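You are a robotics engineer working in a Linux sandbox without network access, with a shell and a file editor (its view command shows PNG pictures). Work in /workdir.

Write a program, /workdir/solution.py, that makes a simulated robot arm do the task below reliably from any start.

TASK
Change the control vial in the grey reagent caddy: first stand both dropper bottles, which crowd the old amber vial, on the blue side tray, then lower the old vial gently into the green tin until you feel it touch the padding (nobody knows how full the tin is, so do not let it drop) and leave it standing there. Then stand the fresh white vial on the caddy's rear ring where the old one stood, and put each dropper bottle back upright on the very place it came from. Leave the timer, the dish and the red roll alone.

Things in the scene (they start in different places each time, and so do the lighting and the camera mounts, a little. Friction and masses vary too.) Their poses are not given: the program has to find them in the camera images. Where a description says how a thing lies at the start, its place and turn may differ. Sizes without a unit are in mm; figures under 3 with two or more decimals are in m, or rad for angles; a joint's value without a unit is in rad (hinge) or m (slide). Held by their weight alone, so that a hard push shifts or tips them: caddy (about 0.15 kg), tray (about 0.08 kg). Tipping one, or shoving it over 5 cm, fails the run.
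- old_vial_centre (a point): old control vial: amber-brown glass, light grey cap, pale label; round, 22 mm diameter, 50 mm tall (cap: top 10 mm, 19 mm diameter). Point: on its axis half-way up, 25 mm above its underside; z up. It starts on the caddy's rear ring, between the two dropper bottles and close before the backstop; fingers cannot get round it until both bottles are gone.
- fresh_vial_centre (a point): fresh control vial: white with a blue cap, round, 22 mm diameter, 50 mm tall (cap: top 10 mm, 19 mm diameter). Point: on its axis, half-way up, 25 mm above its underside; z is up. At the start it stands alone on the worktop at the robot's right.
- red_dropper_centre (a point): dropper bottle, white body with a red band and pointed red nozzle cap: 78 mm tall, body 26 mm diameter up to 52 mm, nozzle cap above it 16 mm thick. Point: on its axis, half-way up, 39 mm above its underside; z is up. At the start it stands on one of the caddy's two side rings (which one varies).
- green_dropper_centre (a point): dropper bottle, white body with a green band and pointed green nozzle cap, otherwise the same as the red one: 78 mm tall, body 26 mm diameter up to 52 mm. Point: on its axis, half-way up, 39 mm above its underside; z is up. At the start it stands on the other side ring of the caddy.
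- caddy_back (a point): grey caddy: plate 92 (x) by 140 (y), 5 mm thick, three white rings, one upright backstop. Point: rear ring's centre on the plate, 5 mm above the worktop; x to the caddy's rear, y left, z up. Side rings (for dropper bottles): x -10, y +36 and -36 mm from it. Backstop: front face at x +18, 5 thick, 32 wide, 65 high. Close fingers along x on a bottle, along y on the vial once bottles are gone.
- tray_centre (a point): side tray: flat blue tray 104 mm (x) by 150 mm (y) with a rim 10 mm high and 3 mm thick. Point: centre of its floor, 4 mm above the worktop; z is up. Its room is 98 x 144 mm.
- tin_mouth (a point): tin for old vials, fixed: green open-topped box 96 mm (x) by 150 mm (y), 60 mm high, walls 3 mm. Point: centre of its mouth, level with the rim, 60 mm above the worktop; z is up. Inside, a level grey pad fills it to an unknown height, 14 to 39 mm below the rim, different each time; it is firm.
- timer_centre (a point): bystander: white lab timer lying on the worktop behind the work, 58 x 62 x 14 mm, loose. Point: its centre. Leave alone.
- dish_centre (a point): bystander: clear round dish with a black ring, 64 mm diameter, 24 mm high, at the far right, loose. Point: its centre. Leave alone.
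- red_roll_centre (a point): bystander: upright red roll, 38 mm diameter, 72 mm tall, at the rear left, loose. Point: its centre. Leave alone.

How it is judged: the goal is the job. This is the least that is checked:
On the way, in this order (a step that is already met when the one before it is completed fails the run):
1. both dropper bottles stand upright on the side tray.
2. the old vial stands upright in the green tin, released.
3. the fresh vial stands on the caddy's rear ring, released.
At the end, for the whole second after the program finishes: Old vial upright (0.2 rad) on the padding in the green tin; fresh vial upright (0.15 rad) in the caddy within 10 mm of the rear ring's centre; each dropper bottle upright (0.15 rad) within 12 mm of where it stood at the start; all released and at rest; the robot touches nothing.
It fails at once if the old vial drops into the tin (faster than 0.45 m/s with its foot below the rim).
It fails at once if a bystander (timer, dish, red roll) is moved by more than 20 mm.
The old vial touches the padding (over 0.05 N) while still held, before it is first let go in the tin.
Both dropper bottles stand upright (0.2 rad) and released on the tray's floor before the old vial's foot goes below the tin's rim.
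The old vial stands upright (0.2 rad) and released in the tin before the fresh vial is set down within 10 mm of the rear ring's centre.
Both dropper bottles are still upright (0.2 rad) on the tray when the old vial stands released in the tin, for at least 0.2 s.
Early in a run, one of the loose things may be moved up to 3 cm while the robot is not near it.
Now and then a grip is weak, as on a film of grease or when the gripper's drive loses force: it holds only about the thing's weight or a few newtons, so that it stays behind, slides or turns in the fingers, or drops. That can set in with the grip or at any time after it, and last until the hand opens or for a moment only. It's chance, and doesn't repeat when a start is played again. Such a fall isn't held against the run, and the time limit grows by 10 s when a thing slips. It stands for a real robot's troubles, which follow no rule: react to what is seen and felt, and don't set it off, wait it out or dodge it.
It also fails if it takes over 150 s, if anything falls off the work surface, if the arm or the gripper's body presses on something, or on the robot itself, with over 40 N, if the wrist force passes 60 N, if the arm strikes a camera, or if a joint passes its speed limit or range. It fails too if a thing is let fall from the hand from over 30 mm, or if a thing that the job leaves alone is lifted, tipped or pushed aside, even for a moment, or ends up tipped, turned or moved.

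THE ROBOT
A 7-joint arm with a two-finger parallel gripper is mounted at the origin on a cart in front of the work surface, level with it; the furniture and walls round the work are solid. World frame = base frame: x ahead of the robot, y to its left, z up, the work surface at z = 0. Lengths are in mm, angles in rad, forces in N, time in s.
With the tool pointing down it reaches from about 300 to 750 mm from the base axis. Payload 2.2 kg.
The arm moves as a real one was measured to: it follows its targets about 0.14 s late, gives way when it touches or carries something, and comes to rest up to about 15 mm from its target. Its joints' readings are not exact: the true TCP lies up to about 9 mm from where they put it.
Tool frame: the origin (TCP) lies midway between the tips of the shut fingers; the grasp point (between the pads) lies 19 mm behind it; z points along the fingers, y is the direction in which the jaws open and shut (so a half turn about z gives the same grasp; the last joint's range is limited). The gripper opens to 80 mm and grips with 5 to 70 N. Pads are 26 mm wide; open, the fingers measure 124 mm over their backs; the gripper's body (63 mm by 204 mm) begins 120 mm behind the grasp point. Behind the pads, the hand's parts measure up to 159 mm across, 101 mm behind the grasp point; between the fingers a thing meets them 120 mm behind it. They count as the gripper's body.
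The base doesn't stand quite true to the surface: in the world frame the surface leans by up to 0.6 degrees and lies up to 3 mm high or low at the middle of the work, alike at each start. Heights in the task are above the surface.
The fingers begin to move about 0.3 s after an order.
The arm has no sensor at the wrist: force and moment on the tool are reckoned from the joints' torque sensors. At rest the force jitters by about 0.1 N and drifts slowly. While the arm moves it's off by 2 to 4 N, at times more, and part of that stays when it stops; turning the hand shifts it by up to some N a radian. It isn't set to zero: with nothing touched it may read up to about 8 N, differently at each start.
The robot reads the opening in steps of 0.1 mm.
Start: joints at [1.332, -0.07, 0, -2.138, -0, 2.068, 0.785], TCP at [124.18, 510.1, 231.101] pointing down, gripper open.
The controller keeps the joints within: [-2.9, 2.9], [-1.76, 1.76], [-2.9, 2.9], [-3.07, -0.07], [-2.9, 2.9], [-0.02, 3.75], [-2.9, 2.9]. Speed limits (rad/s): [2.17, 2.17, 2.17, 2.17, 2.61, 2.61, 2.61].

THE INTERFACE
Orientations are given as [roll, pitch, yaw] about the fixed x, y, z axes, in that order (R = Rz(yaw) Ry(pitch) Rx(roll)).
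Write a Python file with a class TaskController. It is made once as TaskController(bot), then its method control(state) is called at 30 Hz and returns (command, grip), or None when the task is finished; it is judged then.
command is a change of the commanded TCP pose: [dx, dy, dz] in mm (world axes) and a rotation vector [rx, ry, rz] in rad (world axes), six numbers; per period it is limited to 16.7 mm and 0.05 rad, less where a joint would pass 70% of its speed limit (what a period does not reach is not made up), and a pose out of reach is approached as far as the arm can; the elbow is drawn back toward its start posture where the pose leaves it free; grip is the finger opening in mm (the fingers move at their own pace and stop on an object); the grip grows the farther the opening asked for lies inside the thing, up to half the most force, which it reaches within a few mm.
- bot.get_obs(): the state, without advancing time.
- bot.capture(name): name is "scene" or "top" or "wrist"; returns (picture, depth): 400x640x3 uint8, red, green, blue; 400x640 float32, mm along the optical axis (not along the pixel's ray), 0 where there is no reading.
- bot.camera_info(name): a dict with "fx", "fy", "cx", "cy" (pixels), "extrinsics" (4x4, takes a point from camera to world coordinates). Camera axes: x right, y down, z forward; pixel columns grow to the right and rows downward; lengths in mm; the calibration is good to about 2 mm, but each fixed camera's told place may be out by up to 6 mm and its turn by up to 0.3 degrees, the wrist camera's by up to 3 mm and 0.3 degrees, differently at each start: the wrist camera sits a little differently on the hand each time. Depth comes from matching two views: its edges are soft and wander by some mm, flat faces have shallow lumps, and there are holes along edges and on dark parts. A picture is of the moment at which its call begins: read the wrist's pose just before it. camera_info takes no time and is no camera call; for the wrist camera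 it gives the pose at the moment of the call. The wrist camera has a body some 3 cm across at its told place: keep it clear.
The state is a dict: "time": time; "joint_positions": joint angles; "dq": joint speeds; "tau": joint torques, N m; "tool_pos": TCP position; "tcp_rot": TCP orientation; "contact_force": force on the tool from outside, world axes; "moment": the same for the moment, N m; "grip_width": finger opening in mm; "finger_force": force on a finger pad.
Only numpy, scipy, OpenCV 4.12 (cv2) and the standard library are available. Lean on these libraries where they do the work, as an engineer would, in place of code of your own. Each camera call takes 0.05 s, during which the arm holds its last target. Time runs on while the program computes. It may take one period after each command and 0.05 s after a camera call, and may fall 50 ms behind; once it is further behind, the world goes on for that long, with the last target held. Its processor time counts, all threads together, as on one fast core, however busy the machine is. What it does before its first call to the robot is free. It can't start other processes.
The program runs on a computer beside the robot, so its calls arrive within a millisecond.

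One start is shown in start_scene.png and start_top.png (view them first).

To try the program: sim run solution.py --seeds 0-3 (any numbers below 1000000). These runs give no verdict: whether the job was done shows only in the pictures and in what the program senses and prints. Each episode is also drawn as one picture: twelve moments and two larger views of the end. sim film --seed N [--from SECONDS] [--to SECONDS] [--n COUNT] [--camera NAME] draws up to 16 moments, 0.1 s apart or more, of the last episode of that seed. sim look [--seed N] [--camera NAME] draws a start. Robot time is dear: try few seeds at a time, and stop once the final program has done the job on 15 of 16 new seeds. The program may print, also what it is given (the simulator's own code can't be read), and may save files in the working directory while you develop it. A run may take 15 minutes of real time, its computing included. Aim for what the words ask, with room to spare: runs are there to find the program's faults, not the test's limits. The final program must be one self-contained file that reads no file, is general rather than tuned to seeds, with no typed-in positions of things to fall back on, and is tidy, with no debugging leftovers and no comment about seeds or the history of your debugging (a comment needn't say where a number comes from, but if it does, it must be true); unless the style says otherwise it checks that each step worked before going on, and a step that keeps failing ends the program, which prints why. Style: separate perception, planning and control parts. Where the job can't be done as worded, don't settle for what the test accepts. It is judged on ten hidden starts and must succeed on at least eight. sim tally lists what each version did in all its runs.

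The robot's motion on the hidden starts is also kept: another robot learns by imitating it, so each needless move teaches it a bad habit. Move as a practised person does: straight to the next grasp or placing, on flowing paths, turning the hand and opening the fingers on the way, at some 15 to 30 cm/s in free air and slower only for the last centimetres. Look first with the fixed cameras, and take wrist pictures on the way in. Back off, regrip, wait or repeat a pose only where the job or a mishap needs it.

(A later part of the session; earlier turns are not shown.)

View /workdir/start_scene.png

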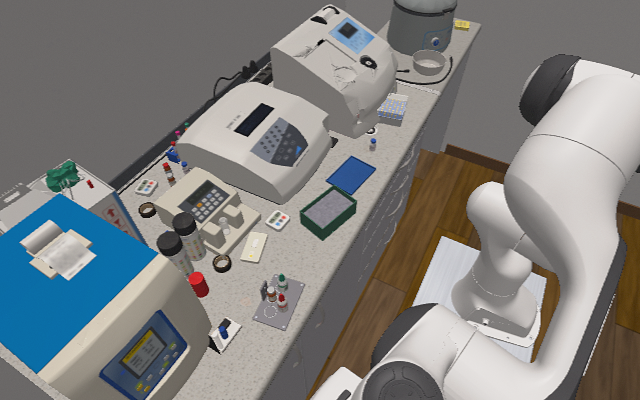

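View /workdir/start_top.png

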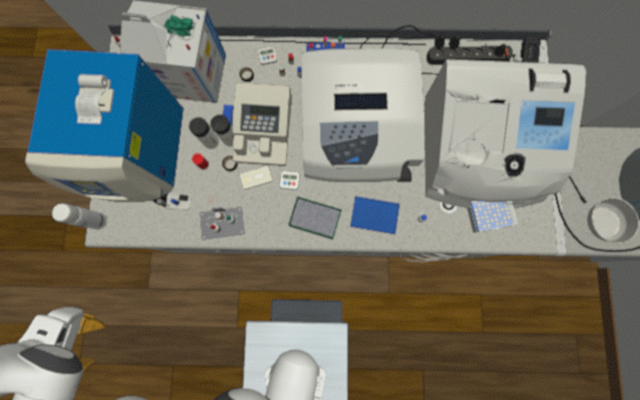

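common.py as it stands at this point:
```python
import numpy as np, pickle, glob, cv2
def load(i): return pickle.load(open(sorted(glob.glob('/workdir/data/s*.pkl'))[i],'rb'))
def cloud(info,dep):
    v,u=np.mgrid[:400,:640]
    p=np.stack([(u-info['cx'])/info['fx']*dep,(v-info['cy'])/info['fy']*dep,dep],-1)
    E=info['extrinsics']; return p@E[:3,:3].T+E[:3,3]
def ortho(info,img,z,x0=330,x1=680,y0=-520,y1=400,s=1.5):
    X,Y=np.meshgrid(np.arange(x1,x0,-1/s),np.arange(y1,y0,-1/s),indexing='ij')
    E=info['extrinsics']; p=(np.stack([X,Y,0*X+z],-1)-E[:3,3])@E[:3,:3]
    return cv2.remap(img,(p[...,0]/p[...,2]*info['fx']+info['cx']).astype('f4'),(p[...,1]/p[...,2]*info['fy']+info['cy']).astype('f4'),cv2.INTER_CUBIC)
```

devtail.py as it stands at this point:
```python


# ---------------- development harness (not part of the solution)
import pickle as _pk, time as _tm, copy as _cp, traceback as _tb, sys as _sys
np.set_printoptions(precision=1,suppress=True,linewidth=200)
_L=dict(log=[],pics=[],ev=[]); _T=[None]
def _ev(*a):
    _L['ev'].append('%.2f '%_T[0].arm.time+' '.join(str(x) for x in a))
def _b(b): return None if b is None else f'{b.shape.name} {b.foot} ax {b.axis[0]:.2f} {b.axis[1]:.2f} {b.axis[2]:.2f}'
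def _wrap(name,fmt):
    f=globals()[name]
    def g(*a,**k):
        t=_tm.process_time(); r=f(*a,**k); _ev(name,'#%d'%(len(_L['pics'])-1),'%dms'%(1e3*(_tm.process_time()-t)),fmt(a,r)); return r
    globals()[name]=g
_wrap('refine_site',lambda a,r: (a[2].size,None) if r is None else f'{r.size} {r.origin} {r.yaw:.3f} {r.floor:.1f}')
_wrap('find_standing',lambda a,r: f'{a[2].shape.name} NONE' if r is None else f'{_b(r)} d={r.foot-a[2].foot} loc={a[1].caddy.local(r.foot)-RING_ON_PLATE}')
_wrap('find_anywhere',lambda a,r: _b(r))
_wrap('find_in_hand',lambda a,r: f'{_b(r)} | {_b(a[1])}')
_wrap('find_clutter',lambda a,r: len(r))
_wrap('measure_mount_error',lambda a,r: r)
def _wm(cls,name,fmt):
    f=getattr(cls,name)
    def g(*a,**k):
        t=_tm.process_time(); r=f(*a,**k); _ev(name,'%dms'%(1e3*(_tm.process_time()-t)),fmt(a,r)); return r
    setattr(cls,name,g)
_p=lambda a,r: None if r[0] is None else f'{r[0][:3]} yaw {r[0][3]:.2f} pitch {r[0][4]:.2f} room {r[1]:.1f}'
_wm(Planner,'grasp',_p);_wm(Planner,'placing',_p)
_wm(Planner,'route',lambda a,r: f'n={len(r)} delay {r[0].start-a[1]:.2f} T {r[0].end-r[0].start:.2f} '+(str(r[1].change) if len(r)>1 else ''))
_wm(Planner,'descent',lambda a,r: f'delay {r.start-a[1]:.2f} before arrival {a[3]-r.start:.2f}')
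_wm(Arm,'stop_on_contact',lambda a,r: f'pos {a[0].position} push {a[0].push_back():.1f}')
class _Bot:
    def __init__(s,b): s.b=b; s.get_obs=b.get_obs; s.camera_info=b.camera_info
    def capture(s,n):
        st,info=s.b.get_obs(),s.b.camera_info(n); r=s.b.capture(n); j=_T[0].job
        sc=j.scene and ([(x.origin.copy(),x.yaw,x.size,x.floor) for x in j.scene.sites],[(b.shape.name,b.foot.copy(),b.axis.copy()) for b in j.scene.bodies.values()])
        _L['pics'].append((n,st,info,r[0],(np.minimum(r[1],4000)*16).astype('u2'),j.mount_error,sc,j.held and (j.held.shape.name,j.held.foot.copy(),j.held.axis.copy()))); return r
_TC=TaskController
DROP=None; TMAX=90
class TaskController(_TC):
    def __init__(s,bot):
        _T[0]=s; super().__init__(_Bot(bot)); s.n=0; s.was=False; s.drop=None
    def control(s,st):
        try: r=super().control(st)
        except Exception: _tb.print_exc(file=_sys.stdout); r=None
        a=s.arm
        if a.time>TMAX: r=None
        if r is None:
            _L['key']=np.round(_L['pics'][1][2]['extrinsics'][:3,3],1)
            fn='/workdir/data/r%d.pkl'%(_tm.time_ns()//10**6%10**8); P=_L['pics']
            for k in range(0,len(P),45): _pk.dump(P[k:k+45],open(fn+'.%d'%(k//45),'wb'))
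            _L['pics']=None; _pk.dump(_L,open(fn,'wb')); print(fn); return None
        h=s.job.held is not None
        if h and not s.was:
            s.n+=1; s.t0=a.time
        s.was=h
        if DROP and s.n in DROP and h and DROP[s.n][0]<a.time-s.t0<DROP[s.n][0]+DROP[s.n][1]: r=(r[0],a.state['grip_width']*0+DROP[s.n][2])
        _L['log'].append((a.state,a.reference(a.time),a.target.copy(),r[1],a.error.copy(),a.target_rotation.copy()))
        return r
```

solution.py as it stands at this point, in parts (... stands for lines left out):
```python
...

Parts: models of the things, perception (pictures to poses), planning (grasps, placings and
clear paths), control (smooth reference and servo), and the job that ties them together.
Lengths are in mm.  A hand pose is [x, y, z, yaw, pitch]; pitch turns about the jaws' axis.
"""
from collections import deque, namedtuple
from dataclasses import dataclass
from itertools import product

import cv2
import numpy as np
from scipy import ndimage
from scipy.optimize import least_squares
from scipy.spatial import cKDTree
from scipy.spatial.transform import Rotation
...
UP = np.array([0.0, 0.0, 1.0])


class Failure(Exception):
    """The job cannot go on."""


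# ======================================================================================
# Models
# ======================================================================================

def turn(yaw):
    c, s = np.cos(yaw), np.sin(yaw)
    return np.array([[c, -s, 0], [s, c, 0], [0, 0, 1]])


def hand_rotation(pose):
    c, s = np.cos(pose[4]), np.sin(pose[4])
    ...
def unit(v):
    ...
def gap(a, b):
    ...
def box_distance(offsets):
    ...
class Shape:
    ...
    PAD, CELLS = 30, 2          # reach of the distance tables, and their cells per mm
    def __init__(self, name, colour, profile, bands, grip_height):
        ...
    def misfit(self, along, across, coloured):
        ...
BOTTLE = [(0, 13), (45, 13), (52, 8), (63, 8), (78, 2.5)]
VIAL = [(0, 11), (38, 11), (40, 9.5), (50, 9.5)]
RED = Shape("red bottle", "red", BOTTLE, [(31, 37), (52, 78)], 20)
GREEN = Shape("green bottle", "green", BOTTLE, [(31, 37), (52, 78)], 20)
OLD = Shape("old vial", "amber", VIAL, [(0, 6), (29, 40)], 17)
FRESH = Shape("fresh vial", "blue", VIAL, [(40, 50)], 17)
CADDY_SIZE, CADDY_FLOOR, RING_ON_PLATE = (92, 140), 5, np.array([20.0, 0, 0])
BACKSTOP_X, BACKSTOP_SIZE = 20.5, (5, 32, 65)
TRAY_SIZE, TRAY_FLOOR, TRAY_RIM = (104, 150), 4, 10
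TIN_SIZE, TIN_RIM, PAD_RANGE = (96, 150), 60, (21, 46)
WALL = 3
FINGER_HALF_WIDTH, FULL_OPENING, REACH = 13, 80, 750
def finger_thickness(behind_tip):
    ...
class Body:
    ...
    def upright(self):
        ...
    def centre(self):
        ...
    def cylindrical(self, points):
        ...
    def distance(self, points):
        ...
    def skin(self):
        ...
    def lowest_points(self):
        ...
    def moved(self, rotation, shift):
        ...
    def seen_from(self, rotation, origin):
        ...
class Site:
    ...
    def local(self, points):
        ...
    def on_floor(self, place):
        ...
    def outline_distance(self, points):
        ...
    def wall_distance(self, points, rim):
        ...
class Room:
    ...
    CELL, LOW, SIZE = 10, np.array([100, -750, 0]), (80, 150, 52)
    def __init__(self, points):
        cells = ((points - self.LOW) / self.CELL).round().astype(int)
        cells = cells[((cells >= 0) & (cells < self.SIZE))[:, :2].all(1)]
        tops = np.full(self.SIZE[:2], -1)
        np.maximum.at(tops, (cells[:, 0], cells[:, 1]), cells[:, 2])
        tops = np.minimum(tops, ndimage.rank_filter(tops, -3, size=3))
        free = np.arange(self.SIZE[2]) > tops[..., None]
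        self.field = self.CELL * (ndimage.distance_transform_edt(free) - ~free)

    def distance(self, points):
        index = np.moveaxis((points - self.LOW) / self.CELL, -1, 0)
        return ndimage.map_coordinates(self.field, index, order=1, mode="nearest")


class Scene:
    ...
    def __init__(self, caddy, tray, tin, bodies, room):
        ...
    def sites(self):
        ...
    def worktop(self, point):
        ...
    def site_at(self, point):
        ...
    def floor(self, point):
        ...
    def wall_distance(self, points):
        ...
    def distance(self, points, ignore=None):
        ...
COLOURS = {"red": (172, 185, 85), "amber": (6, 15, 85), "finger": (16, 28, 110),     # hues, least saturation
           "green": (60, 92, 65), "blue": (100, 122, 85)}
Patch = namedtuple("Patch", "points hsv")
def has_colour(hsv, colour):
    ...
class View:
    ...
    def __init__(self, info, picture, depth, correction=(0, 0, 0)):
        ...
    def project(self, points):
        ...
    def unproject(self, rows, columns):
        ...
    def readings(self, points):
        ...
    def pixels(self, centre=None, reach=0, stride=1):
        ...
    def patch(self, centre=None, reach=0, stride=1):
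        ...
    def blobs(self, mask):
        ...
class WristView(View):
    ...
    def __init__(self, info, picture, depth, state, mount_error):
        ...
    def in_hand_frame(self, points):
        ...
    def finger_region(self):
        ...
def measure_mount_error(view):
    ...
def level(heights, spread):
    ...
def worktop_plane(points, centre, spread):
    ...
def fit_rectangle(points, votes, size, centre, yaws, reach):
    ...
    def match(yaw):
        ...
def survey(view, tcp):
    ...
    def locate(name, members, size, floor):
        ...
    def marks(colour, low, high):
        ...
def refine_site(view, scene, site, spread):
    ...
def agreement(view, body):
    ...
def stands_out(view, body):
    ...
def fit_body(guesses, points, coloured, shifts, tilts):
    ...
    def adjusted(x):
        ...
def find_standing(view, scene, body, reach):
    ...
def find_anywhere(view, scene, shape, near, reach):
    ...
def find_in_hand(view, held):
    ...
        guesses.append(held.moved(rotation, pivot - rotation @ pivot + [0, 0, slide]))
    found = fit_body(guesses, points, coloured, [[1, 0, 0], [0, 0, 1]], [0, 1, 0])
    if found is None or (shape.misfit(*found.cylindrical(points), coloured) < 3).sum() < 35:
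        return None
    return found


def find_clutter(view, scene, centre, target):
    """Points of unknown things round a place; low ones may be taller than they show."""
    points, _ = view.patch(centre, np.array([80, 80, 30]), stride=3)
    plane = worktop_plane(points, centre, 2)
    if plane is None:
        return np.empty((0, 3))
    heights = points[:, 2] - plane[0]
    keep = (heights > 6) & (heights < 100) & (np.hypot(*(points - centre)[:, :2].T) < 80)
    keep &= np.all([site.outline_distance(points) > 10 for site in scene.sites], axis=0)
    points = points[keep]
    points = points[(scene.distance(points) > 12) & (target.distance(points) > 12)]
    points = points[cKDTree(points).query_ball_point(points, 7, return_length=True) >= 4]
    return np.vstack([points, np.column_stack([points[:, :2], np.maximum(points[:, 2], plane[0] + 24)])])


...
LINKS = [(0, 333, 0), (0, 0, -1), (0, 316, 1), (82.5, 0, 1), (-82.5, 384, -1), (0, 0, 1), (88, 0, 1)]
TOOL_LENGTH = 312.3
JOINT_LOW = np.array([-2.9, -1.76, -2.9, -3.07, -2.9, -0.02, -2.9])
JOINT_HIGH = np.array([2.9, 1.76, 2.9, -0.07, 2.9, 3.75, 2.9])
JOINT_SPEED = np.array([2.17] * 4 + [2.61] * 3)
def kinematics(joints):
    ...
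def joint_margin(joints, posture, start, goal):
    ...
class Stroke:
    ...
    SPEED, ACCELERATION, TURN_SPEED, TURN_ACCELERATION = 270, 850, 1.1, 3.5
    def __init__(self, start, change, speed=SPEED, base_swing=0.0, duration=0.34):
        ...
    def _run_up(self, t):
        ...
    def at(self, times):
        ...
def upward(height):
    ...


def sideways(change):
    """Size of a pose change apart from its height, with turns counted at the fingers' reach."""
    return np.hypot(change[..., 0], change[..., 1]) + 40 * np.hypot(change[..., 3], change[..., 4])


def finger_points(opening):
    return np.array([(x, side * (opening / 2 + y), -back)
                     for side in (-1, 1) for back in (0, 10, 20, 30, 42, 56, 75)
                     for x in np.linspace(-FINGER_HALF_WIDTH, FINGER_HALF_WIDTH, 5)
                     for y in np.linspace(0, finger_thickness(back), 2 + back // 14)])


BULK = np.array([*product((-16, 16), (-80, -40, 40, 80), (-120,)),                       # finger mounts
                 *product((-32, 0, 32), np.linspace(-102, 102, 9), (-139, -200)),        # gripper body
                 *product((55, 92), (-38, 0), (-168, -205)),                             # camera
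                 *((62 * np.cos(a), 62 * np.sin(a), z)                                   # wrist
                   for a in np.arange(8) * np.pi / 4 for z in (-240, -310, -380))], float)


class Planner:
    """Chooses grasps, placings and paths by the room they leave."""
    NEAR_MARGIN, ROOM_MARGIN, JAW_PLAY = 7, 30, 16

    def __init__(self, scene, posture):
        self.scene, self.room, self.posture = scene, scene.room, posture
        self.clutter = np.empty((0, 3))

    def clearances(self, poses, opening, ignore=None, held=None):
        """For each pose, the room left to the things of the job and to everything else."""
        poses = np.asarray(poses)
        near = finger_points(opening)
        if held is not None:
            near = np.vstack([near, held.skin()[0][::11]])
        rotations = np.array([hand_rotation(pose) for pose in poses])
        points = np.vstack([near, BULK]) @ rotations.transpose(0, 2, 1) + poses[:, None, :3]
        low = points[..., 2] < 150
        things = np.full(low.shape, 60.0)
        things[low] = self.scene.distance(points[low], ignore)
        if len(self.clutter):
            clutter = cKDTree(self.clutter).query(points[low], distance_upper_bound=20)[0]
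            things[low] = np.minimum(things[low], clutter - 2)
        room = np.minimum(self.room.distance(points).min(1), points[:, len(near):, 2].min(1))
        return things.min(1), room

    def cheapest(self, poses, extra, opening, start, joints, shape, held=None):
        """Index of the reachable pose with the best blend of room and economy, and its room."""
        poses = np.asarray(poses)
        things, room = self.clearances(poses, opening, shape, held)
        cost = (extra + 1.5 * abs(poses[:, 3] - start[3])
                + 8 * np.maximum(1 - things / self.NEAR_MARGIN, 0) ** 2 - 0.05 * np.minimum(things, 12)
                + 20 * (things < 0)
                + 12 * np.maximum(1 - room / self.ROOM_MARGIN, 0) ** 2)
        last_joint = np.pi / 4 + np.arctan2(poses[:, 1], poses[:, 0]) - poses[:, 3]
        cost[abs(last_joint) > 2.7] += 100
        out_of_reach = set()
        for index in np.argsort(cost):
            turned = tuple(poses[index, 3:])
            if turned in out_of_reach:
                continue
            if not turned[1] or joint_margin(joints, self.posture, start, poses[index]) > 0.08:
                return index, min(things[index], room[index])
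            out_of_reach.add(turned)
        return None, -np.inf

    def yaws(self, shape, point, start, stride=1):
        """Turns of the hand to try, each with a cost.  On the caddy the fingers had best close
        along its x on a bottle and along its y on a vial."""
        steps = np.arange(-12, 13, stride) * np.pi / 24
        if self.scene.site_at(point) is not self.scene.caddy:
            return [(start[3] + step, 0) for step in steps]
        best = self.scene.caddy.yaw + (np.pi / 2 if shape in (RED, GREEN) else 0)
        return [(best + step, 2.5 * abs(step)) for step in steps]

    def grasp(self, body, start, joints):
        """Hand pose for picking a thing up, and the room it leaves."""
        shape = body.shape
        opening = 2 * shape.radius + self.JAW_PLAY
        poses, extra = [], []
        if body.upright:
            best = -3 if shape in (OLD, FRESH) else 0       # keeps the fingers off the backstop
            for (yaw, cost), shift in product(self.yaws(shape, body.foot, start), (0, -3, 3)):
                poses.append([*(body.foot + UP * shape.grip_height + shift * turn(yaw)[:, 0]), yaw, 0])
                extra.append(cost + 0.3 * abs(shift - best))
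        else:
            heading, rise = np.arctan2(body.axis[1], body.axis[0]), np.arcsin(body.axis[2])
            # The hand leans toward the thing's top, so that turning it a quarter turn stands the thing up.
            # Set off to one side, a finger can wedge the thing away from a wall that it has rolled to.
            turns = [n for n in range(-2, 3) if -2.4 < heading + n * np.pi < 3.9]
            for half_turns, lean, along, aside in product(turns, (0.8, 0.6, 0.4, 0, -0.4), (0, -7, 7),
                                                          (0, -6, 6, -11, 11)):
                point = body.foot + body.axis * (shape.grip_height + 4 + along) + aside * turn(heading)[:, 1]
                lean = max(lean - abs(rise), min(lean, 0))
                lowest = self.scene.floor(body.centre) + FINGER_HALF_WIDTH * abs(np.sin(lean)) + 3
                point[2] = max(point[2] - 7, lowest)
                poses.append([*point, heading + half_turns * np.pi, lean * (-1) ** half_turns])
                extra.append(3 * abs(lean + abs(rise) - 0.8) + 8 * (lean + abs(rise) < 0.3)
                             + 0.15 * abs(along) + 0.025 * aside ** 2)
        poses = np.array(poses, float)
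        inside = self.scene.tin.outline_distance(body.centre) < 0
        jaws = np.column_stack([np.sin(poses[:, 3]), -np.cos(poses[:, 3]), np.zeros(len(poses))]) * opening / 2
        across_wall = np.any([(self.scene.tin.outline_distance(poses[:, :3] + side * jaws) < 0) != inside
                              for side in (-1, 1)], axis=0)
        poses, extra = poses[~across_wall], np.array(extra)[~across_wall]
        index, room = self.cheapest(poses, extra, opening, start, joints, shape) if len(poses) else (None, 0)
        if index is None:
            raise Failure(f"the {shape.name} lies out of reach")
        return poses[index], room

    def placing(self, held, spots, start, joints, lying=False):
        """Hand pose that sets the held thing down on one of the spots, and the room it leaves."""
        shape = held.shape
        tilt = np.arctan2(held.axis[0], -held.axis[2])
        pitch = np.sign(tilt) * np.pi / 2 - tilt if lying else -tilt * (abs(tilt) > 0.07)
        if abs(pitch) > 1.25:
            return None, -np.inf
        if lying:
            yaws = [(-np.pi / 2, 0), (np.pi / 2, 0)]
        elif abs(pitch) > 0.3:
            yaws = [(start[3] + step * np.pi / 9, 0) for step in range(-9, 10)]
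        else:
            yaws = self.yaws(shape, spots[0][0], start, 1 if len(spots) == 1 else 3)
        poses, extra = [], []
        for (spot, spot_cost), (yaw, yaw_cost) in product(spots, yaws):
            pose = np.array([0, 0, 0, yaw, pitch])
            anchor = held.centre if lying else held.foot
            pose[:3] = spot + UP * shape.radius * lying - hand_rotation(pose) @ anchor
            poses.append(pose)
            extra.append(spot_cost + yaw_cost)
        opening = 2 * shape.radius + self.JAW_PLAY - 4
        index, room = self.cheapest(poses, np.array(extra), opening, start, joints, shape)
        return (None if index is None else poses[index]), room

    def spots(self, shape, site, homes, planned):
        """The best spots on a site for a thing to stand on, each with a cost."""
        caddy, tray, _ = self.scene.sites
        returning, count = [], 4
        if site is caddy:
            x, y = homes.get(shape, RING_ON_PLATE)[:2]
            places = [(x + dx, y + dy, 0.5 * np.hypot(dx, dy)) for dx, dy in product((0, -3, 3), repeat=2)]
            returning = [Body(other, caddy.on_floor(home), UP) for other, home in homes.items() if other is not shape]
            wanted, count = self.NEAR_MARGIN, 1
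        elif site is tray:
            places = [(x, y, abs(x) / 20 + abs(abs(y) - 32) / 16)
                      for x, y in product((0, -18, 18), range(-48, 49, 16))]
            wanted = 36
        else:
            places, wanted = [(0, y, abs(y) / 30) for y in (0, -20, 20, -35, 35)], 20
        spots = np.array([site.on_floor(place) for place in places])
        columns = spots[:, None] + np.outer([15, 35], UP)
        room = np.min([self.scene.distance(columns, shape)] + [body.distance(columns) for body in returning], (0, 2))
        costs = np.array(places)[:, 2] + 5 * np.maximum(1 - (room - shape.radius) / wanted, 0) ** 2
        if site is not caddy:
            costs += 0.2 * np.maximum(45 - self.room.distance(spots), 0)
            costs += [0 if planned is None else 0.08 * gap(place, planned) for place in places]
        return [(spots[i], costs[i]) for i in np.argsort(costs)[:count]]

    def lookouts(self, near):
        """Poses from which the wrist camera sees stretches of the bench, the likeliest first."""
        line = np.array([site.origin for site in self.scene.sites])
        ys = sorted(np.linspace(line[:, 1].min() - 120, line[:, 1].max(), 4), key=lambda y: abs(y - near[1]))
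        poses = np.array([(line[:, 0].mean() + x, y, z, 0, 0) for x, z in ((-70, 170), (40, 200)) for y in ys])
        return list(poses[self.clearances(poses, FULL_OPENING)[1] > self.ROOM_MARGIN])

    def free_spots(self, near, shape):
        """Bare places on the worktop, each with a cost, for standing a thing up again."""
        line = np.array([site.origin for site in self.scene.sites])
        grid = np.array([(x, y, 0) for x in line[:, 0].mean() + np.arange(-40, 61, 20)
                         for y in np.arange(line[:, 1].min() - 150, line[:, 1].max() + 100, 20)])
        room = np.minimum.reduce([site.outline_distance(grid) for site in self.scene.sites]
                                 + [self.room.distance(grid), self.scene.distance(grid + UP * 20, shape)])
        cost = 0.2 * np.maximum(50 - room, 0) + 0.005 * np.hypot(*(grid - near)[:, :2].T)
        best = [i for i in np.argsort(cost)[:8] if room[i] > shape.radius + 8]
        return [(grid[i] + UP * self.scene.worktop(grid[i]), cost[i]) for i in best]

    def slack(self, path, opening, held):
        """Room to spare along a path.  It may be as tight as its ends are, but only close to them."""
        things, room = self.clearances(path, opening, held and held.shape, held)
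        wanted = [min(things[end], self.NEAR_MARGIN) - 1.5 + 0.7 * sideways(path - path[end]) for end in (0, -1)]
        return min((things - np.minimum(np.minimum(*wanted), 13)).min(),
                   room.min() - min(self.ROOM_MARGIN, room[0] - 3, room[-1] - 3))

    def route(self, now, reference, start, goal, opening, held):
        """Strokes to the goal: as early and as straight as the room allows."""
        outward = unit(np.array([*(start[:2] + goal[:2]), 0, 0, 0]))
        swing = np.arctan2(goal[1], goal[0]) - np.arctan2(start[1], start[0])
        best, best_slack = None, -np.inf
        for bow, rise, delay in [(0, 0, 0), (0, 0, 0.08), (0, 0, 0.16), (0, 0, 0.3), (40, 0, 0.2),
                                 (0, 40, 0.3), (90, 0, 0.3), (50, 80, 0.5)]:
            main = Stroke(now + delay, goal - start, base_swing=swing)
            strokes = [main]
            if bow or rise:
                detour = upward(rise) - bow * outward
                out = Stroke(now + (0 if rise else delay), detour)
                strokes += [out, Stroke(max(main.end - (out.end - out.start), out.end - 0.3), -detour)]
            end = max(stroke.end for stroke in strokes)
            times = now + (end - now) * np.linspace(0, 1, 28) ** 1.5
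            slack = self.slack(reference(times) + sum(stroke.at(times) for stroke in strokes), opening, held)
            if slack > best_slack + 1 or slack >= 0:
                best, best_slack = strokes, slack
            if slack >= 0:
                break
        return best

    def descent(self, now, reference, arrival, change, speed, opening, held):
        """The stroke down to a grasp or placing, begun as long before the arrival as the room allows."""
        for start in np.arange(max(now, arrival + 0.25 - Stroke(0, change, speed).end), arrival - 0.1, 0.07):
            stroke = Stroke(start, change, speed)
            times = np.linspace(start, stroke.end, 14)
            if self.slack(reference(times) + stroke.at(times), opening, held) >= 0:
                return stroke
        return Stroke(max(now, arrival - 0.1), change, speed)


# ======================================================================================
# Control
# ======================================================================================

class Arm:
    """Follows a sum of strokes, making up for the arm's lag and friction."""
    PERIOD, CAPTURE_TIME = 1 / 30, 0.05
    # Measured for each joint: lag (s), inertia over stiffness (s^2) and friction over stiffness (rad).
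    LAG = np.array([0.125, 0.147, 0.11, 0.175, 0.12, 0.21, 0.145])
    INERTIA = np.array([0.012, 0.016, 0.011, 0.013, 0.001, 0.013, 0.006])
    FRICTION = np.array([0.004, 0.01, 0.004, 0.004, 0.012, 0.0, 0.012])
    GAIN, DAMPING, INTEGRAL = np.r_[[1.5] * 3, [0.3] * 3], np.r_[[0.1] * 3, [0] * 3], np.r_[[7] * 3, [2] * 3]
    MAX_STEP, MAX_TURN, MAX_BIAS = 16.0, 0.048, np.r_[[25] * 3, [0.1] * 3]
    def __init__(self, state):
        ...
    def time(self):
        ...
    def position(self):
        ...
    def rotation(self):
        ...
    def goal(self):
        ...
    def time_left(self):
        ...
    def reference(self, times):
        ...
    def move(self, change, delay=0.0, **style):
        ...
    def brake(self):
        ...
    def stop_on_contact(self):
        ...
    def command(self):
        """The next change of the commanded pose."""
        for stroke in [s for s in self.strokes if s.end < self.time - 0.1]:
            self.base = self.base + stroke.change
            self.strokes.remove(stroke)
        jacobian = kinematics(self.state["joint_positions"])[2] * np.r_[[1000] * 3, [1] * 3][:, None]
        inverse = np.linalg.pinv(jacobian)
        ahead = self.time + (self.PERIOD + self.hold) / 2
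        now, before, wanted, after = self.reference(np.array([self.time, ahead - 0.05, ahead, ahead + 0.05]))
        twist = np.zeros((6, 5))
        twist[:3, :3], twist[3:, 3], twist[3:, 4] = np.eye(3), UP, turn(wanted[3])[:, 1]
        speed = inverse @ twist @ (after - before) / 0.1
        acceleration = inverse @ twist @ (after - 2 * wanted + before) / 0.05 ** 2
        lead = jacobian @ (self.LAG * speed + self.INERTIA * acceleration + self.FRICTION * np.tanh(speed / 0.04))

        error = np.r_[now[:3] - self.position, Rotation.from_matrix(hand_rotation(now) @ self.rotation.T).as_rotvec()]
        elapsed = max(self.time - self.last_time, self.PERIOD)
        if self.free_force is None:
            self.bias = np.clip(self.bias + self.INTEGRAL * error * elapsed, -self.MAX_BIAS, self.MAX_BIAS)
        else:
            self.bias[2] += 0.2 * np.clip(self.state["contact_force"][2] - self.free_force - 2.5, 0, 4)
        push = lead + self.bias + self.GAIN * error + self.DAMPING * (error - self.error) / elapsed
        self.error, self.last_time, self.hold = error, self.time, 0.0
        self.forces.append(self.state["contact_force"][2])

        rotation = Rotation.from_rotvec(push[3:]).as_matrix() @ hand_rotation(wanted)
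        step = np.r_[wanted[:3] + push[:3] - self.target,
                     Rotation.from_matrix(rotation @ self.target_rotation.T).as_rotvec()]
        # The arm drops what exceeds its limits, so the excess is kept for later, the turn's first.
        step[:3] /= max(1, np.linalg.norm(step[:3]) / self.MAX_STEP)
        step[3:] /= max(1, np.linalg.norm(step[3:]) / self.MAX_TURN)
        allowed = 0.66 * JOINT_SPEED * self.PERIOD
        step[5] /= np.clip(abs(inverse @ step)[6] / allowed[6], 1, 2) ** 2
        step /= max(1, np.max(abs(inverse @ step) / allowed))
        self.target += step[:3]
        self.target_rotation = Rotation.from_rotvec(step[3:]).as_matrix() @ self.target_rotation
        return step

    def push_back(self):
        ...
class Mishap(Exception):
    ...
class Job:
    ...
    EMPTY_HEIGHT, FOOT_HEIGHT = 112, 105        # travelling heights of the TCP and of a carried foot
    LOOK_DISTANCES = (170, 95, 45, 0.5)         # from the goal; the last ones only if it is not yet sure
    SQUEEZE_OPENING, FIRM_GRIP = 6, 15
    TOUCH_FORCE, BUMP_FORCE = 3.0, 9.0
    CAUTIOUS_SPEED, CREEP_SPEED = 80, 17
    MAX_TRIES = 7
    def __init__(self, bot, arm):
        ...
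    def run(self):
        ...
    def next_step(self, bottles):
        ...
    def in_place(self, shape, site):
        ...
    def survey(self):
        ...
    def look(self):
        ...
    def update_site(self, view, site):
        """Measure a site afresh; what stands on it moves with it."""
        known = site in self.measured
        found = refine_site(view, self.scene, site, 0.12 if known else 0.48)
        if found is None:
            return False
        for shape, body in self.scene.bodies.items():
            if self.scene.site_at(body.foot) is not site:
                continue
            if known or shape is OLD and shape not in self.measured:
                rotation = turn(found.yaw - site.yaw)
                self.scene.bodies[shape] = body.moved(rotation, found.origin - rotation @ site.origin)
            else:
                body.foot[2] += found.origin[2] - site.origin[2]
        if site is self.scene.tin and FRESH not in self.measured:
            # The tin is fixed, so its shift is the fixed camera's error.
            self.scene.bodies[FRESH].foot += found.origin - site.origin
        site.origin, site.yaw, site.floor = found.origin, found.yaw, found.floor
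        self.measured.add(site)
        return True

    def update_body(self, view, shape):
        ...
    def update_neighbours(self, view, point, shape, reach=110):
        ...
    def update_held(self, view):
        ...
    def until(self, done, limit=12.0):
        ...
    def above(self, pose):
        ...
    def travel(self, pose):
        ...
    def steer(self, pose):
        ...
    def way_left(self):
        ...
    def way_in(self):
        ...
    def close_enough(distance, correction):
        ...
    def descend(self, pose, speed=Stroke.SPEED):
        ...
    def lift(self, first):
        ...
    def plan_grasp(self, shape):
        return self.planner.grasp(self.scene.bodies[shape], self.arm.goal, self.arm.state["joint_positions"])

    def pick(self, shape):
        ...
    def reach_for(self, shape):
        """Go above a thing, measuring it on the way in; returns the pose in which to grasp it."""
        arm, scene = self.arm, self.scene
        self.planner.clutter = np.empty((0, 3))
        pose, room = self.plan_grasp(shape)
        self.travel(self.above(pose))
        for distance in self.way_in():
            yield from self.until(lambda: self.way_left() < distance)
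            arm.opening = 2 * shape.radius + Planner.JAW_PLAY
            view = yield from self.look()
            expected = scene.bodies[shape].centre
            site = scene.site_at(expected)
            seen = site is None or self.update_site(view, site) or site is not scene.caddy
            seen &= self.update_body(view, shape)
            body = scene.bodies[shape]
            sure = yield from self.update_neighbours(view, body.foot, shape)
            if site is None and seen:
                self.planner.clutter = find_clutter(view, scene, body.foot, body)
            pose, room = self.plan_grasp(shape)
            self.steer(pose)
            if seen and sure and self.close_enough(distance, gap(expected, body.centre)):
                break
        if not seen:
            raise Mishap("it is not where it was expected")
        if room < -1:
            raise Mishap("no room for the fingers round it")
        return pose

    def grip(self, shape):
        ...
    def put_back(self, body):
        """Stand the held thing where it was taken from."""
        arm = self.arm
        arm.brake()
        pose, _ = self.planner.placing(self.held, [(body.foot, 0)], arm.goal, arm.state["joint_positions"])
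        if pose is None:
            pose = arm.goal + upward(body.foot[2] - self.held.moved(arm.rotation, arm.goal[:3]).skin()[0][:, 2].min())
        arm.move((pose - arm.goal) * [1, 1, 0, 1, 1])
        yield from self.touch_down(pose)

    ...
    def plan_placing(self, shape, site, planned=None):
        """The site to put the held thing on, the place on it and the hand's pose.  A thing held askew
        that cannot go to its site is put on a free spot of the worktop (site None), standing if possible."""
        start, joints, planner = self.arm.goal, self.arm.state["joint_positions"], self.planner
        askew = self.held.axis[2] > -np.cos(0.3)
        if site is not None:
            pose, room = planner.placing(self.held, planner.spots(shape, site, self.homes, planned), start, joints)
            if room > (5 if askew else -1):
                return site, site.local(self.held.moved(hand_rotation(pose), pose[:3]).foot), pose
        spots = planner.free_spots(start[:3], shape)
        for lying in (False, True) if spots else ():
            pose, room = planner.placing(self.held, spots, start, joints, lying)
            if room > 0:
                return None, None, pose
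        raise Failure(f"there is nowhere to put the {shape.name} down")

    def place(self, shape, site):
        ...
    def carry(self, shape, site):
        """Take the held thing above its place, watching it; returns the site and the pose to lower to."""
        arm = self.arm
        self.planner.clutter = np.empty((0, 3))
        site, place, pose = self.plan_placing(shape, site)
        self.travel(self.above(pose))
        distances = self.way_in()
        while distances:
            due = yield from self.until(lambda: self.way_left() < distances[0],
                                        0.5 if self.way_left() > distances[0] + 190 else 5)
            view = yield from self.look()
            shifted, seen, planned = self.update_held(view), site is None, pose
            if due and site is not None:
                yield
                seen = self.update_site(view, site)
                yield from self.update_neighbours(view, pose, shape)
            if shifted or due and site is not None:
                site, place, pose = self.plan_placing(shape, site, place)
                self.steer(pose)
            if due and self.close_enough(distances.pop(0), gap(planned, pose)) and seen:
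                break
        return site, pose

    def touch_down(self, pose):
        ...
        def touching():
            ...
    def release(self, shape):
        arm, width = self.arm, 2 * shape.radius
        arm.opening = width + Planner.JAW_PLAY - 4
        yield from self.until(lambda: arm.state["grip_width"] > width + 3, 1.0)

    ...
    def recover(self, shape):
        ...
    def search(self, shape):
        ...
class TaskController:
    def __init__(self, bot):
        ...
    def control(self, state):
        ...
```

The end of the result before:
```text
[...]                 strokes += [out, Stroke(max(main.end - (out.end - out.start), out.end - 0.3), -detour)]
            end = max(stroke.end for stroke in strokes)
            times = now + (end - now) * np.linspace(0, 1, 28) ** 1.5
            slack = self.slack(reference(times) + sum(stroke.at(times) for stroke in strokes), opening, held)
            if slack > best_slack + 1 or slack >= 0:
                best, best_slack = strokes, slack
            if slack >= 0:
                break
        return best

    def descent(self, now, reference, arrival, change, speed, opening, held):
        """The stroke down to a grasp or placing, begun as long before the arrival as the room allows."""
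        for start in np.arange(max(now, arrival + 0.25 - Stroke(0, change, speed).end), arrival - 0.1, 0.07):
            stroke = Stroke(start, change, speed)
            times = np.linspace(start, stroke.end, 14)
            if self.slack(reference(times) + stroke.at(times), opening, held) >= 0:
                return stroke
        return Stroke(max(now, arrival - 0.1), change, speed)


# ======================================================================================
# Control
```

```bash
cd /workdir; python3 - <<'E'
exec(open('ed.py').read())
between("def find_clutter(","\n\n# ======================================================================================\n# Planning",'''def find_clutter(view, scene, target):
    """Points of unknown things round the target; low ones may be taller than they show."""
    centre = target.centre
    points, _ = view.patch(centre + 50 * UP, np.array([120, 120, 70]), stride=2)
    points = points[np.hypot(*(points - centre)[:, :2].T) < 130]
    plane = worktop_plane(points[::3], centre, 2)
    if plane is None:
        return None
    points = points[points[:, 2] > plane[0] + 6]
    cells = np.floor(points / 7).astype(int) @ [1, 1000, 1000 ** 2]
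    _, first, counts = np.unique(cells, return_index=True, return_counts=True)
    points = points[first[counts >= 3]]         # stray readings at edges stand alone
    points = points[np.all([scene.distance(points) > 12]
                           + [site.outline_distance(points) > 10 for site in scene.sites], axis=0)]
    points[:, 2] = np.maximum(points[:, 2], plane[0] + 24)
    return cKDTree(points) if len(points) else None
''')
rep("find_clutter(view, scene, body.foot, body)","find_clutter(view, scene, body)")
rep("self.planner.clutter = np.empty((0, 3))","self.planner.clutter = None")
between("def finger_points(","    def lookouts(",'''@lru_cache
def finger_points(opening):
    return np.array([(x, side * (opening / 2 + y), -back)
                     for side in (-1, 1) for back in (0, 10, 20, 30, 42, 56, 70, 85, 102, 120)
                     for x in np.linspace(-FINGER_HALF_WIDTH, FINGER_HALF_WIDTH, 5 if back < 60 else 3)
                     for y in np.linspace(0, finger_thickness(back), 2 + back // 14 % 5)])


BULK = np.array([*product((-32, 0, 32), np.linspace(-102, 102, 9), (-139, -200)),        # gripper body
                 *product((55, 92), (-38, 0), (-168, -205)),                             # camera
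                 *((62 * np.cos(a), 62 * np.sin(a), z)                                   # wrist
                   for a in np.arange(8) * np.pi / 4 for z in (-240, -310, -380))], float)


def at_poses(points, poses):
    """Points of the hand's frame in the world, for each of several hand poses."""
    rotations = np.array([hand_rotation(pose) for pose in poses])
    return points @ rotations.transpose(0, 2, 1) + poses[:, None, :3]


def shortfall(room, wanted):
    return np.maximum(1 - room / wanted, 0) ** 2


def tilt_in_hand(held):
    return np.arctan2(held.axis[0], -held.axis[2])


@dataclass
class Choice:
    """A hand pose, its cost, and the room it leaves to the things of the job and to all else."""
    pose: np.ndarray = None
    cost: float = np.inf
    to_things: float = -np.inf
    to_room: float = -np.inf

    @property
    def room(self):
        return min(self.to_things, self.to_room)


class Planner:
    """Chooses grasps, placings and paths by the room they leave."""
    NEAR_MARGIN, ROOM_MARGIN = 7, 30
    GRASP_PLAY, RELEASE_PLAY = 16, 12       # by how much the fingers stand wider than the thing

    def __init__(self, scene, posture):
        self.scene, self.room, self.posture = scene, scene.room, posture
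        self.clutter = None                 # unknown things that the wrist camera sees near the next grasp

    def clearances(self, poses, opening, ignore=None, held=None):
        """For each pose, the room left to the things of the job and to everything else."""
        near = finger_points(round(opening))
        if held is not None:
            near = np.vstack([near, held.skin()[0][::11]])
        points = at_poses(np.vstack([near, BULK]), poses)
        low = points[..., 2] < 110
        things = np.full(low.shape, 60.0)
        things[low] = self.scene.distance(points[low], ignore)
        room = np.minimum(self.room.distance(points).min(1), points[:, len(near):, 2].min(1))
        if self.clutter is not None:
            clutter = self.clutter.query(points, distance_upper_bound=22)[0].min(1)
            room = np.minimum(room, 1.6 * (clutter - 3))        # it is better known than the room
        return things.min(1), room

    def hand_cost(self, poses, room, start):
        """Cost of turning the hand to each pose and of the room that it lacks there."""
        last_joint = np.pi / 4 + np.arctan2(poses[:, 1], poses[:, 0]) - poses[:, 3]
        return (1.5 * abs(poses[:, 3:] - start[3:]).sum(1) + 12 * shortfall(room, self.ROOM_MARGIN)
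                + 100 * (abs(last_joint) > 2.7))

    def cheapest(self, options, opening, start, joints, shape):
        """Of the (pose, cost) options, the reachable one with the best blend of room and economy."""
        if not options:
            return Choice()
        poses, extra = map(np.array, zip(*options))
        things, room = self.clearances(poses, opening, shape)
        costs = (extra + self.hand_cost(poses, room, start) + 8 * shortfall(things, self.NEAR_MARGIN)
                 - 0.05 * np.minimum(things, 12) + 20 * (things < 0))
        out_of_reach = set()
        for index in np.argsort(costs):
            turned = tuple(poses[index, 3:])
            if turned in out_of_reach:
                continue
            if not turned[1] or joint_margin(joints, self.posture, start, poses[index]) > 0.08:
                return Choice(poses[index], costs[index], things[index], room[index])
            out_of_reach.add(turned)
        return Choice()

    def plain_first(self, options, *situation):
        """Choose among `options(False)`, the plain ones, and only if they are tight among `options(True)` too."""
        plain = self.cheapest(options(False), *situation)
        if plain.to_things > 2 and plain.to_room > 0.8 * self.ROOM_MARGIN:
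            return plain
        return min(plain, self.cheapest(options(True), *situation), key=lambda choice: choice.cost)

    def yaws(self, shape, point, start, wide):
        """Turns of the hand to try, each with a cost.  On the caddy the fingers had best close
        along its x on a bottle and along its y on a vial."""
        steps = np.arange(-12, 13) * np.pi / (12 if wide else 24)
        if self.scene.site_at(point) is not self.scene.caddy:
            return [(start[3] + step, 0) for step in steps[::1 if wide else 2]]
        best = self.scene.caddy.yaw + (np.pi / 2 if shape in (RED, GREEN) else 0)
        return [(best + step, 2.5 * abs(np.arcsin(np.sin(step)))) for step in steps]

    def standing_grasps(self, body, start, wide):
        """From above; in a tight corner the hand may lean."""
        best = -3 if body.shape in (OLD, FRESH) else 0       # keeps the fingers off the backstop
        variants = [(best, lean) for lean in (0, -0.2, 0.2, -0.4, 0.4)] if wide else [(0, 0), (-3, 0), (3, 0)]
        point = body.foot + UP * body.shape.grip_height
        return [([*(point + shift * turn(yaw)[:, 0]), yaw, lean], cost + 0.3 * abs(shift - best) + 4 * abs(lean))
                for (yaw, cost), (shift, lean) in product(self.yaws(body.shape, body.foot, start, wide), variants)]

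    def lying_grasps(self, body):
        """The hand leans toward the thing's top, so that a quarter turn of the hand stands the thing up.
        Set off to one side, a finger can wedge the thing away from a wall that it has rolled to."""
        heading, rise = np.arctan2(body.axis[1], body.axis[0]), abs(np.arcsin(body.axis[2]))
        across, tin = turn(heading)[:, 1], self.scene.tin
        half_opening = body.shape.radius + self.GRASP_PLAY / 2
        options = []
        for along, aside in product((0, -7, 7), (0, -6, 6, -11, 11)):
            x, y, z = point = body.foot + body.axis * (body.shape.grip_height + 4 + along) + aside * across
            if np.ptp(np.sign(tin.outline_distance(point + np.outer([-half_opening, half_opening], across)))):
                continue        # a wall of the tin would be between the fingers
            for half_turns, lean in product(range(-2, 3), (0.8, 0.6, 0.4, 0, -0.4)):
                yaw, lean = heading + half_turns * np.pi, max(lean - rise, min(lean, 0))
                lowest = self.scene.floor(body.centre) + FINGER_HALF_WIDTH * abs(np.sin(lean)) + 3
                cost = 4.5 * abs(lean + rise - 0.8) + 8 * (lean + rise < 0.3) + 0.15 * abs(along) + 0.025 * aside ** 2
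                if -2.6 < yaw < 3.9:
                    options.append(([x, y, max(z - 7, lowest), yaw, lean * (-1) ** half_turns], cost))
        return options

    def grasp(self, body, start, joints):
        """How to take hold of a thing."""
        situation = 2 * body.shape.radius + self.GRASP_PLAY, start, joints, body.shape
        if body.upright:
            return self.plain_first(lambda wide: self.standing_grasps(body, start, wide), *situation)
        return self.cheapest(self.lying_grasps(body), *situation)

    def placing(self, held, spots, start, joints, lying=False):
        """How to set the held thing down on one of the (spot, cost), standing or lying across the bench."""
        shape, tilt = held.shape, tilt_in_hand(held)
        pitch = np.sign(tilt) * np.pi / 2 - tilt if lying else -tilt * (abs(tilt) > 0.07)
        anchor = held.centre if lying else held.foot
        if abs(pitch) > 1.25 or not spots:
            return Choice()

        def options(wide):
            yaws = [(-np.pi / 2, 0), (np.pi / 2, 0)] if lying else self.yaws(shape, spots[0][0], start, wide)
            return [([*(spot + UP * shape.radius * lying - hand_rotation([0, 0, 0, yaw, pitch]) @ anchor), yaw, pitch],
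                     spot_cost + yaw_cost) for (spot, spot_cost), (yaw, yaw_cost) in product(spots, yaws)]

        return self.plain_first(options, 2 * shape.radius + self.RELEASE_PLAY, start, joints, shape)

    def crowding(self, shape, spots, wanted, others=()):
        """Cost of standing a thing on each spot with less than the wanted room round it."""
        columns = spots[:, None] + np.outer([15, 35], UP)
        room = np.min([self.scene.distance(columns, shape)] + [body.distance(columns) for body in others], (0, 2))
        return 5 * shortfall(room - shape.radius, wanted)

    def caddy_spots(self, shape, homes):
        """The thing's own place on the caddy, moved a little if a neighbour is or will be very close."""
        caddy = self.scene.caddy
        nudges = np.array(list(product((0, -3, 3), repeat=2)))
        spots = np.array([caddy.on_floor(homes.get(shape, RING_ON_PLATE)[:2] + nudge) for nudge in nudges])
        returning = [Body(other, caddy.on_floor(home), UP) for other, home in homes.items() if other is not shape]
        costs = 0.5 * np.hypot(*nudges.T) + self.crowding(shape, spots, self.NEAR_MARGIN, returning)
        return [(spots[np.argmin(costs)], 0)]

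    def open_spots(self, held, site, start, planned):
        """The best (spot, cost) on the tray or in the tin; a place already planned is kept if it will do."""
        scene, shape = self.scene, held.shape
        if site is scene.tray:
            places = np.array(list(product((0, -14, 14, -28, 28), (0, -16, 16, -32, 32, -50, 50))))
            costs, wanted = abs(places[:, 0]) / 20 + abs(abs(places[:, 1]) - 32) / 16, 36
        else:
            places = np.array([(0, y) for y in (0, -20, 20, -35, 35)])
            costs, wanted = abs(places[:, 1]) / 30, 20
        spots = np.array([site.on_floor(place) for place in places])
        costs += self.crowding(shape, spots, wanted) + 0.2 * np.maximum(45 - self.room.distance(spots), 0)
        yaws = start[3] + np.arange(-6, 7) * np.pi / 6
        poses = np.array([[*(spot + UP * shape.grip_height), yaw, -tilt_in_hand(held)] for spot in spots for yaw in yaws])
        hand = self.hand_cost(poses, self.room.distance(at_poses(BULK[::2], poses)).min(1), start)
        ranks = costs + hand.reshape(len(spots), -1).min(1)
        if site is scene.tray and not any(scene.site_at(scene.bodies[other].foot) is site
                                          for other in (RED, GREEN) if other is not shape):
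            apart = np.linalg.norm(places[:, None] - places, axis=-1) - 2 * shape.radius
            second = (ranks + 5 * shortfall(apart, wanted) + 20 * (apart < 14)).min(1)
            costs, ranks = costs + second, ranks + second
        change = 0 if planned is None else 0.08 * np.hypot(*(places - planned[:2]).T)
        return [(spots[i], (costs + change)[i]) for i in np.argsort(ranks + change)[:3]]

''')
rep("from itertools import","from functools import lru_cache\nfrom itertools import")
between("        wanted = [min(things[end]","    def route(",'''        slack = np.inf
        for left, tight, ample in ((things, self.NEAR_MARGIN, 13), (room, self.ROOM_MARGIN, self.ROOM_MARGIN)):
            wanted = [min(left[end], tight) - 2 + 0.7 * sideways(path - path[end]) for end in (0, -1)]
            slack = min(slack, (left - np.minimum(np.minimum(*wanted), ample)).min())
        return slack

''')
rep("Planner.JAW_PLAY - 4","Planner.RELEASE_PLAY");rep("Planner.JAW_PLAY","Planner.GRASP_PLAY")
rep('''        return self.planner.grasp(self.scene.bodies[shape], self.arm.goal, self.arm.state["joint_positions"])
''','''        grasp = self.planner.grasp(self.scene.bodies[shape], self.arm.goal, self.arm.state["joint_positions"])
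        if grasp.pose is None:
            raise Failure(f"the {shape.name} lies where the fingers cannot get at it")
        return grasp
''')
rep('''        pose, room = self.plan_grasp(shape)
        self.travel(self.above(pose))''','''        self.travel(self.above(self.plan_grasp(shape).pose))''')
rep('''            if site is None and seen:
                self.planner.clutter = find_clutter(view, scene, body)
            pose, room = self.plan_grasp(shape)
            self.steer(pose)
''','''            if site is None and seen:
                self.planner.clutter = find_clutter(view, scene, body)
            yield
            grasp = self.plan_grasp(shape)
            self.steer(grasp.pose)
''')
rep('''        if room < -1:
            raise Mishap("no room for the fingers round it")
        return pose''','''        if grasp.room < -1:
            raise Mishap("no room for the fingers round it")
        return grasp.pose''')
rep("pose, _ = self.planner.placing(self.held, [(body.foot, 0)], arm.goal, arm.state[\"joint_positions\"])","pose = self.planner.placing(self.held, [(body.foot, 0)], arm.goal, arm.state[\"joint_positions\"]).pose")
between("        askew = self.held.axis[2]","        raise Failure(f\"there is nowhere",'''        askew = abs(tilt_in_hand(self.held)) > 0.5
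        if site is not None:
            spots = (planner.caddy_spots(shape, self.homes) if site is self.scene.caddy
                     else planner.open_spots(self.held, site, start, planned))
            placing = planner.placing(self.held, spots, start, joints)
            if placing.room > (5 if askew else -1):
                foot = self.held.moved(hand_rotation(placing.pose), placing.pose[:3]).foot
                return site, site.local(foot), placing.pose
        spots = planner.free_spots(start[:3], shape)
        for lying in (False, True):
            placing = planner.placing(self.held, spots, start, joints, lying)
            if placing.room > 0:
                return None, None, placing.pose
''')
rep('''        if site is self.scene.tin and FRESH not in self.measured:
            # The tin is fixed, so its shift is the fixed camera's error.
            self.scene.bodies[FRESH].foot += found.origin - site.origin
''','''        if site is self.scene.tin:      # it is fixed, so its shift is the fixed camera's error
            self.scene.room.shift += found.origin - site.origin
            if FRESH not in self.measured:
                self.scene.bodies[FRESH].foot += found.origin - site.origin
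''')
rep("        self.field = self.CELL","        self.shift = np.zeros(3)\n        self.field = self.CELL")
rep("index = np.moveaxis((points - self.LOW) /","index = np.moveaxis((points - self.shift - self.LOW) /")
# servo
rep("LAG = np.array([0.125, 0.147, 0.11, 0.175, 0.12, 0.21, 0.145])","DELAY = 0.025\n    LAG = np.array([0.1, 0.125, 0.085, 0.15, 0.095, 0.185, 0.12])")
rep("# Measured for each joint: lag","# The commands' delay (s); for each joint its lag")
rep("[0.012, 0.016, 0.011, 0.013, 0.001, 0.013, 0.006]","[0.011, 0.014, 0.009, 0.012, 0.001, 0.011, 0.004]")
rep("ahead = self.time + (self.PERIOD + self.hold) / 2","ahead = self.time + self.DELAY + (self.PERIOD + self.hold) / 2")
rep("np.r_[[1.5] * 3, [0.3] * 3], np.r_[[0.1] * 3,","np.r_[[1.3] * 3, [0.3] * 3], np.r_[[0.15] * 3,")
save()
d=open('devtail.py').read()
d=d.replace("None if r[0] is None else f'{r[0][:3]} yaw {r[0][3]:.2f} pitch {r[0][4]:.2f} room {r[1]:.1f}'","None if r.pose is None else f'{r.pose[:3]} yaw {r.pose[3]:.2f} pitch {r.pose[4]:.2f} room {r.room:.1f} ({r.to_room:.0f})'").replace("lambda a,r: len(r))","lambda a,r: r and r.n)\n_wrap('survey',lambda a,r: '')").replace("_wm(Planner,'grasp',_p)","_wm(Planner,'open_spots',lambda a,r: '');_wm(Planner,'grasp',_p)")
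open('devtail.py','w').write(d)
E
grep -n "^class \|^def " solution.py | awk '{print $2}' | sort | uniq -d; wc -l solution.py
cat > mc.py <<'E'
from common import *
import solution as S, time
np.set_printoptions(precision=2,suppress=True,linewidth=250)
rng=np.random.default_rng(0);q0=np.array([1.332,-.07,0,-2.138,0,2.068,.785]);q=np.array([0,.1,0,-2.3,0,2.4,.785])
d=load(2);sc=S.survey(S.View(*d['top']),d['st']['tool_pos']);pl=S.Planner(sc,q0)
f=lambda c:'   --   ' if c.pose is None else '%5.1f %4.1f %3.0f'%(c.pose[3],c.pose[4],c.room)
print('fresh: yaw pitch room')
for x in (590,560,530,500,470): print(x,' | '.join(f(pl.grasp(S.Body(S.FRESH,np.array([x,y,0.]),S.UP),np.array([480,-100,112,0,0.]),q)) for y in (-280,-340,-370,-410,-450,-490,-520)))
del sc.bodies[S.FRESH]
print('caddy at left: bottle grasp / vial placing')
sc.tray.origin[1]=-30
for x,y in ((450,310),(490,310),(520,290),(520,320),(550,300),(550,-100),(540,-320)):
  for yaw in (-.3,.3):
    c=sc.caddy;c.origin=np.array([x,y,0.]);c.yaw=yaw
    sc.bodies={S.RED:S.Body(S.RED,c.on_floor((10,44)),S.UP),S.GREEN:S.Body(S.GREEN,c.on_floor((10,-44)),S.UP),S.OLD:S.Body(S.OLD,c.on_floor((20,0)),S.UP)}
    r=[pl.grasp(sc.bodies[k],np.array([480,0,112,1.5,0.]),q) for k in (S.RED,S.GREEN)];sc.bodies={}
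    h=S.Body(S.FRESH,np.array([3,0,17.]),-S.UP)
    print(x,y,yaw,*[f(k)+' |' for k in r],f(pl.placing(h,pl.caddy_spots(S.FRESH,{}),np.array([480,0,112,0,0.]),q)))
print('tray at left');sc.caddy.origin[:2]=470,0
for x,y in ((470,290),(500,320),(530,315),(553,318),(530,345)):
  for yaw in (-.25,.25):
    sc.tray.origin[:2]=x,y;sc.tray.yaw=yaw;sc.bodies={k:S.Body(k,np.array([470.,0,5]),S.UP) for k in (S.RED,S.GREEN)};o=[]
    for k in (S.RED,S.GREEN):
        h=S.Body(k,np.array([0,0,20.]),-S.UP);st=np.array([480,0,112,1.57,0.]);t=time.time()
        c=pl.placing(h,pl.open_spots(h,sc.tray,st,None),st,q);sc.bodies[k]=h.moved(S.hand_rotation(c.pose),c.pose[:3]);o+=[sc.tray.local(sc.bodies[k].foot)[:2].round(),f(c),'%.0fms'%(1e3*(time.time()-t))]
    print(x,y,yaw,*o)
E
python3 mc.py
```

```text
1492 solution.py
fresh: yaw pitch room
590   0.0  0.0 -10 |   0.0 -0.4  11 |  -0.3 -0.4   1 |   0.0  0.0 -10 |   0.0  0.0 -10 |   0.0  0.0 -10 |   0.0  0.0 -10
560  -0.3  0.0  10 |  -0.3 -0.2  29 |  -0.5 -0.2  24 |  -0.8 -0.2   3 |   0.0  0.0 -10 |   0.0  0.0 -10 |   0.0  0.0 -10
530   1.3  0.0  16 |  -0.3  0.0  42 |  -0.3  0.0  28 |  -0.5 -0.2  23 |  -0.3 -0.4   2 |   0.0  0.0 -10 |   0.0  0.0 -10
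500   1.0  0.0  11 |   0.0  0.0  46 |   0.0  0.0  40 |   0.0  0.0  28 |   0.0 -0.2  30 |  -0.3 -0.2  25 |  -0.5 -0.4  11
470   0.8  0.0   9 |   0.0  0.0  52 |   0.0  0.0  60 |   0.0  0.0  51 |   0.0  0.0  38 |   0.0  0.0  31 |  -0.8 -0.2  22
caddy at left: bottle grasp / vial placing
450 310 -0.3   1.4  0.0  18 |   1.3  0.0  15 |  -0.3  0.0   8
450 310 0.3   1.9 -0.2   7 |   1.9  0.0  15 |   0.3  0.0   8
490 310 -0.3   1.8 -0.4   8 |   1.3  0.0  15 |  -0.3  0.0   5
490 310 0.3   1.9 -0.2   7 |   1.9  0.0  15 |   0.4  0.0   6
520 290 -0.3   1.5 -0.2  13 |   1.3  0.0  15 |  -0.3  0.0   8
520 290 0.3   1.9 -0.2   7 |   1.9  0.0  15 |   0.6  0.0   3
520 320 -0.3   1.8 -0.4   8 |   1.3  0.0  15 |  -0.3  0.0 -10
520 320 0.3   1.9 -0.2   6 |   1.9  0.0  15 |   0.3  0.0 -10
550 300 -0.3   2.1 -0.2   3 |   1.3  0.0  15 |  -0.2  0.0   6
550 300 0.3   1.9 -0.2   7 |   1.5  0.0  23 |   0.7  0.0   1
550 -100 -0.3   2.6  0.4   6 |   1.3 -0.2   5 |  -0.2  0.0   1
550 -100 0.3   1.9  0.2  12 |   1.5  0.0 -10 |   0.6  0.0  -5
540 -320 -0.3   2.6  0.4   6 |   1.3  0.2   7 |  -0.3  0.0   8
540 -320 0.3   1.9  0.0  13 |   1.6  0.0  20 |   0.3  0.0   8
tray at left
470 290 -0.25 [ -0. -32.]   1.6  0.0  26 12ms [ 0. 32.]   1.6  0.0  26 12ms
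470 290 0.25 [  0. -32.]   1.6  0.0  26 12ms [-0. 32.]   1.6  0.0  26 12ms
500 320 -0.25 [ -0. -32.]   1.6  0.0  26 14ms [-14.  16.]   1.6  0.0  17 21ms
500 320 0.25 [  0. -32.]   1.6  0.0  26 13ms [-14.  16.]   1.6  0.0  17 13ms
530 315 -0.25 [-14. -32.]   1.6  0.0  17 13ms [ 28. -32.]   2.6  0.0  14 13ms
530 315 0.25 [-28. -32.]   1.6  0.0  14 13ms [ 14. -32.]   0.8  0.0  10 13ms
553 318 -0.25 [-28. -32.]   1.8  0.0  14 12ms [ 14. -32.]  -0.0  0.0  16 13ms
553 318 0.25 [-28. -50.]   1.6  0.0  14 13ms [  0. -32.]   0.8  0.0  14 13ms
530 345 -0.25 [-28. -50.]   1.6  0.0  14 13ms [ 28. -50.]   1.8  0.0   9 12ms
530 345 0.25 [-28. -32.]   1.8  0.0  14 13ms [ 14. -50.]   2.4  0.0  11 19ms
```

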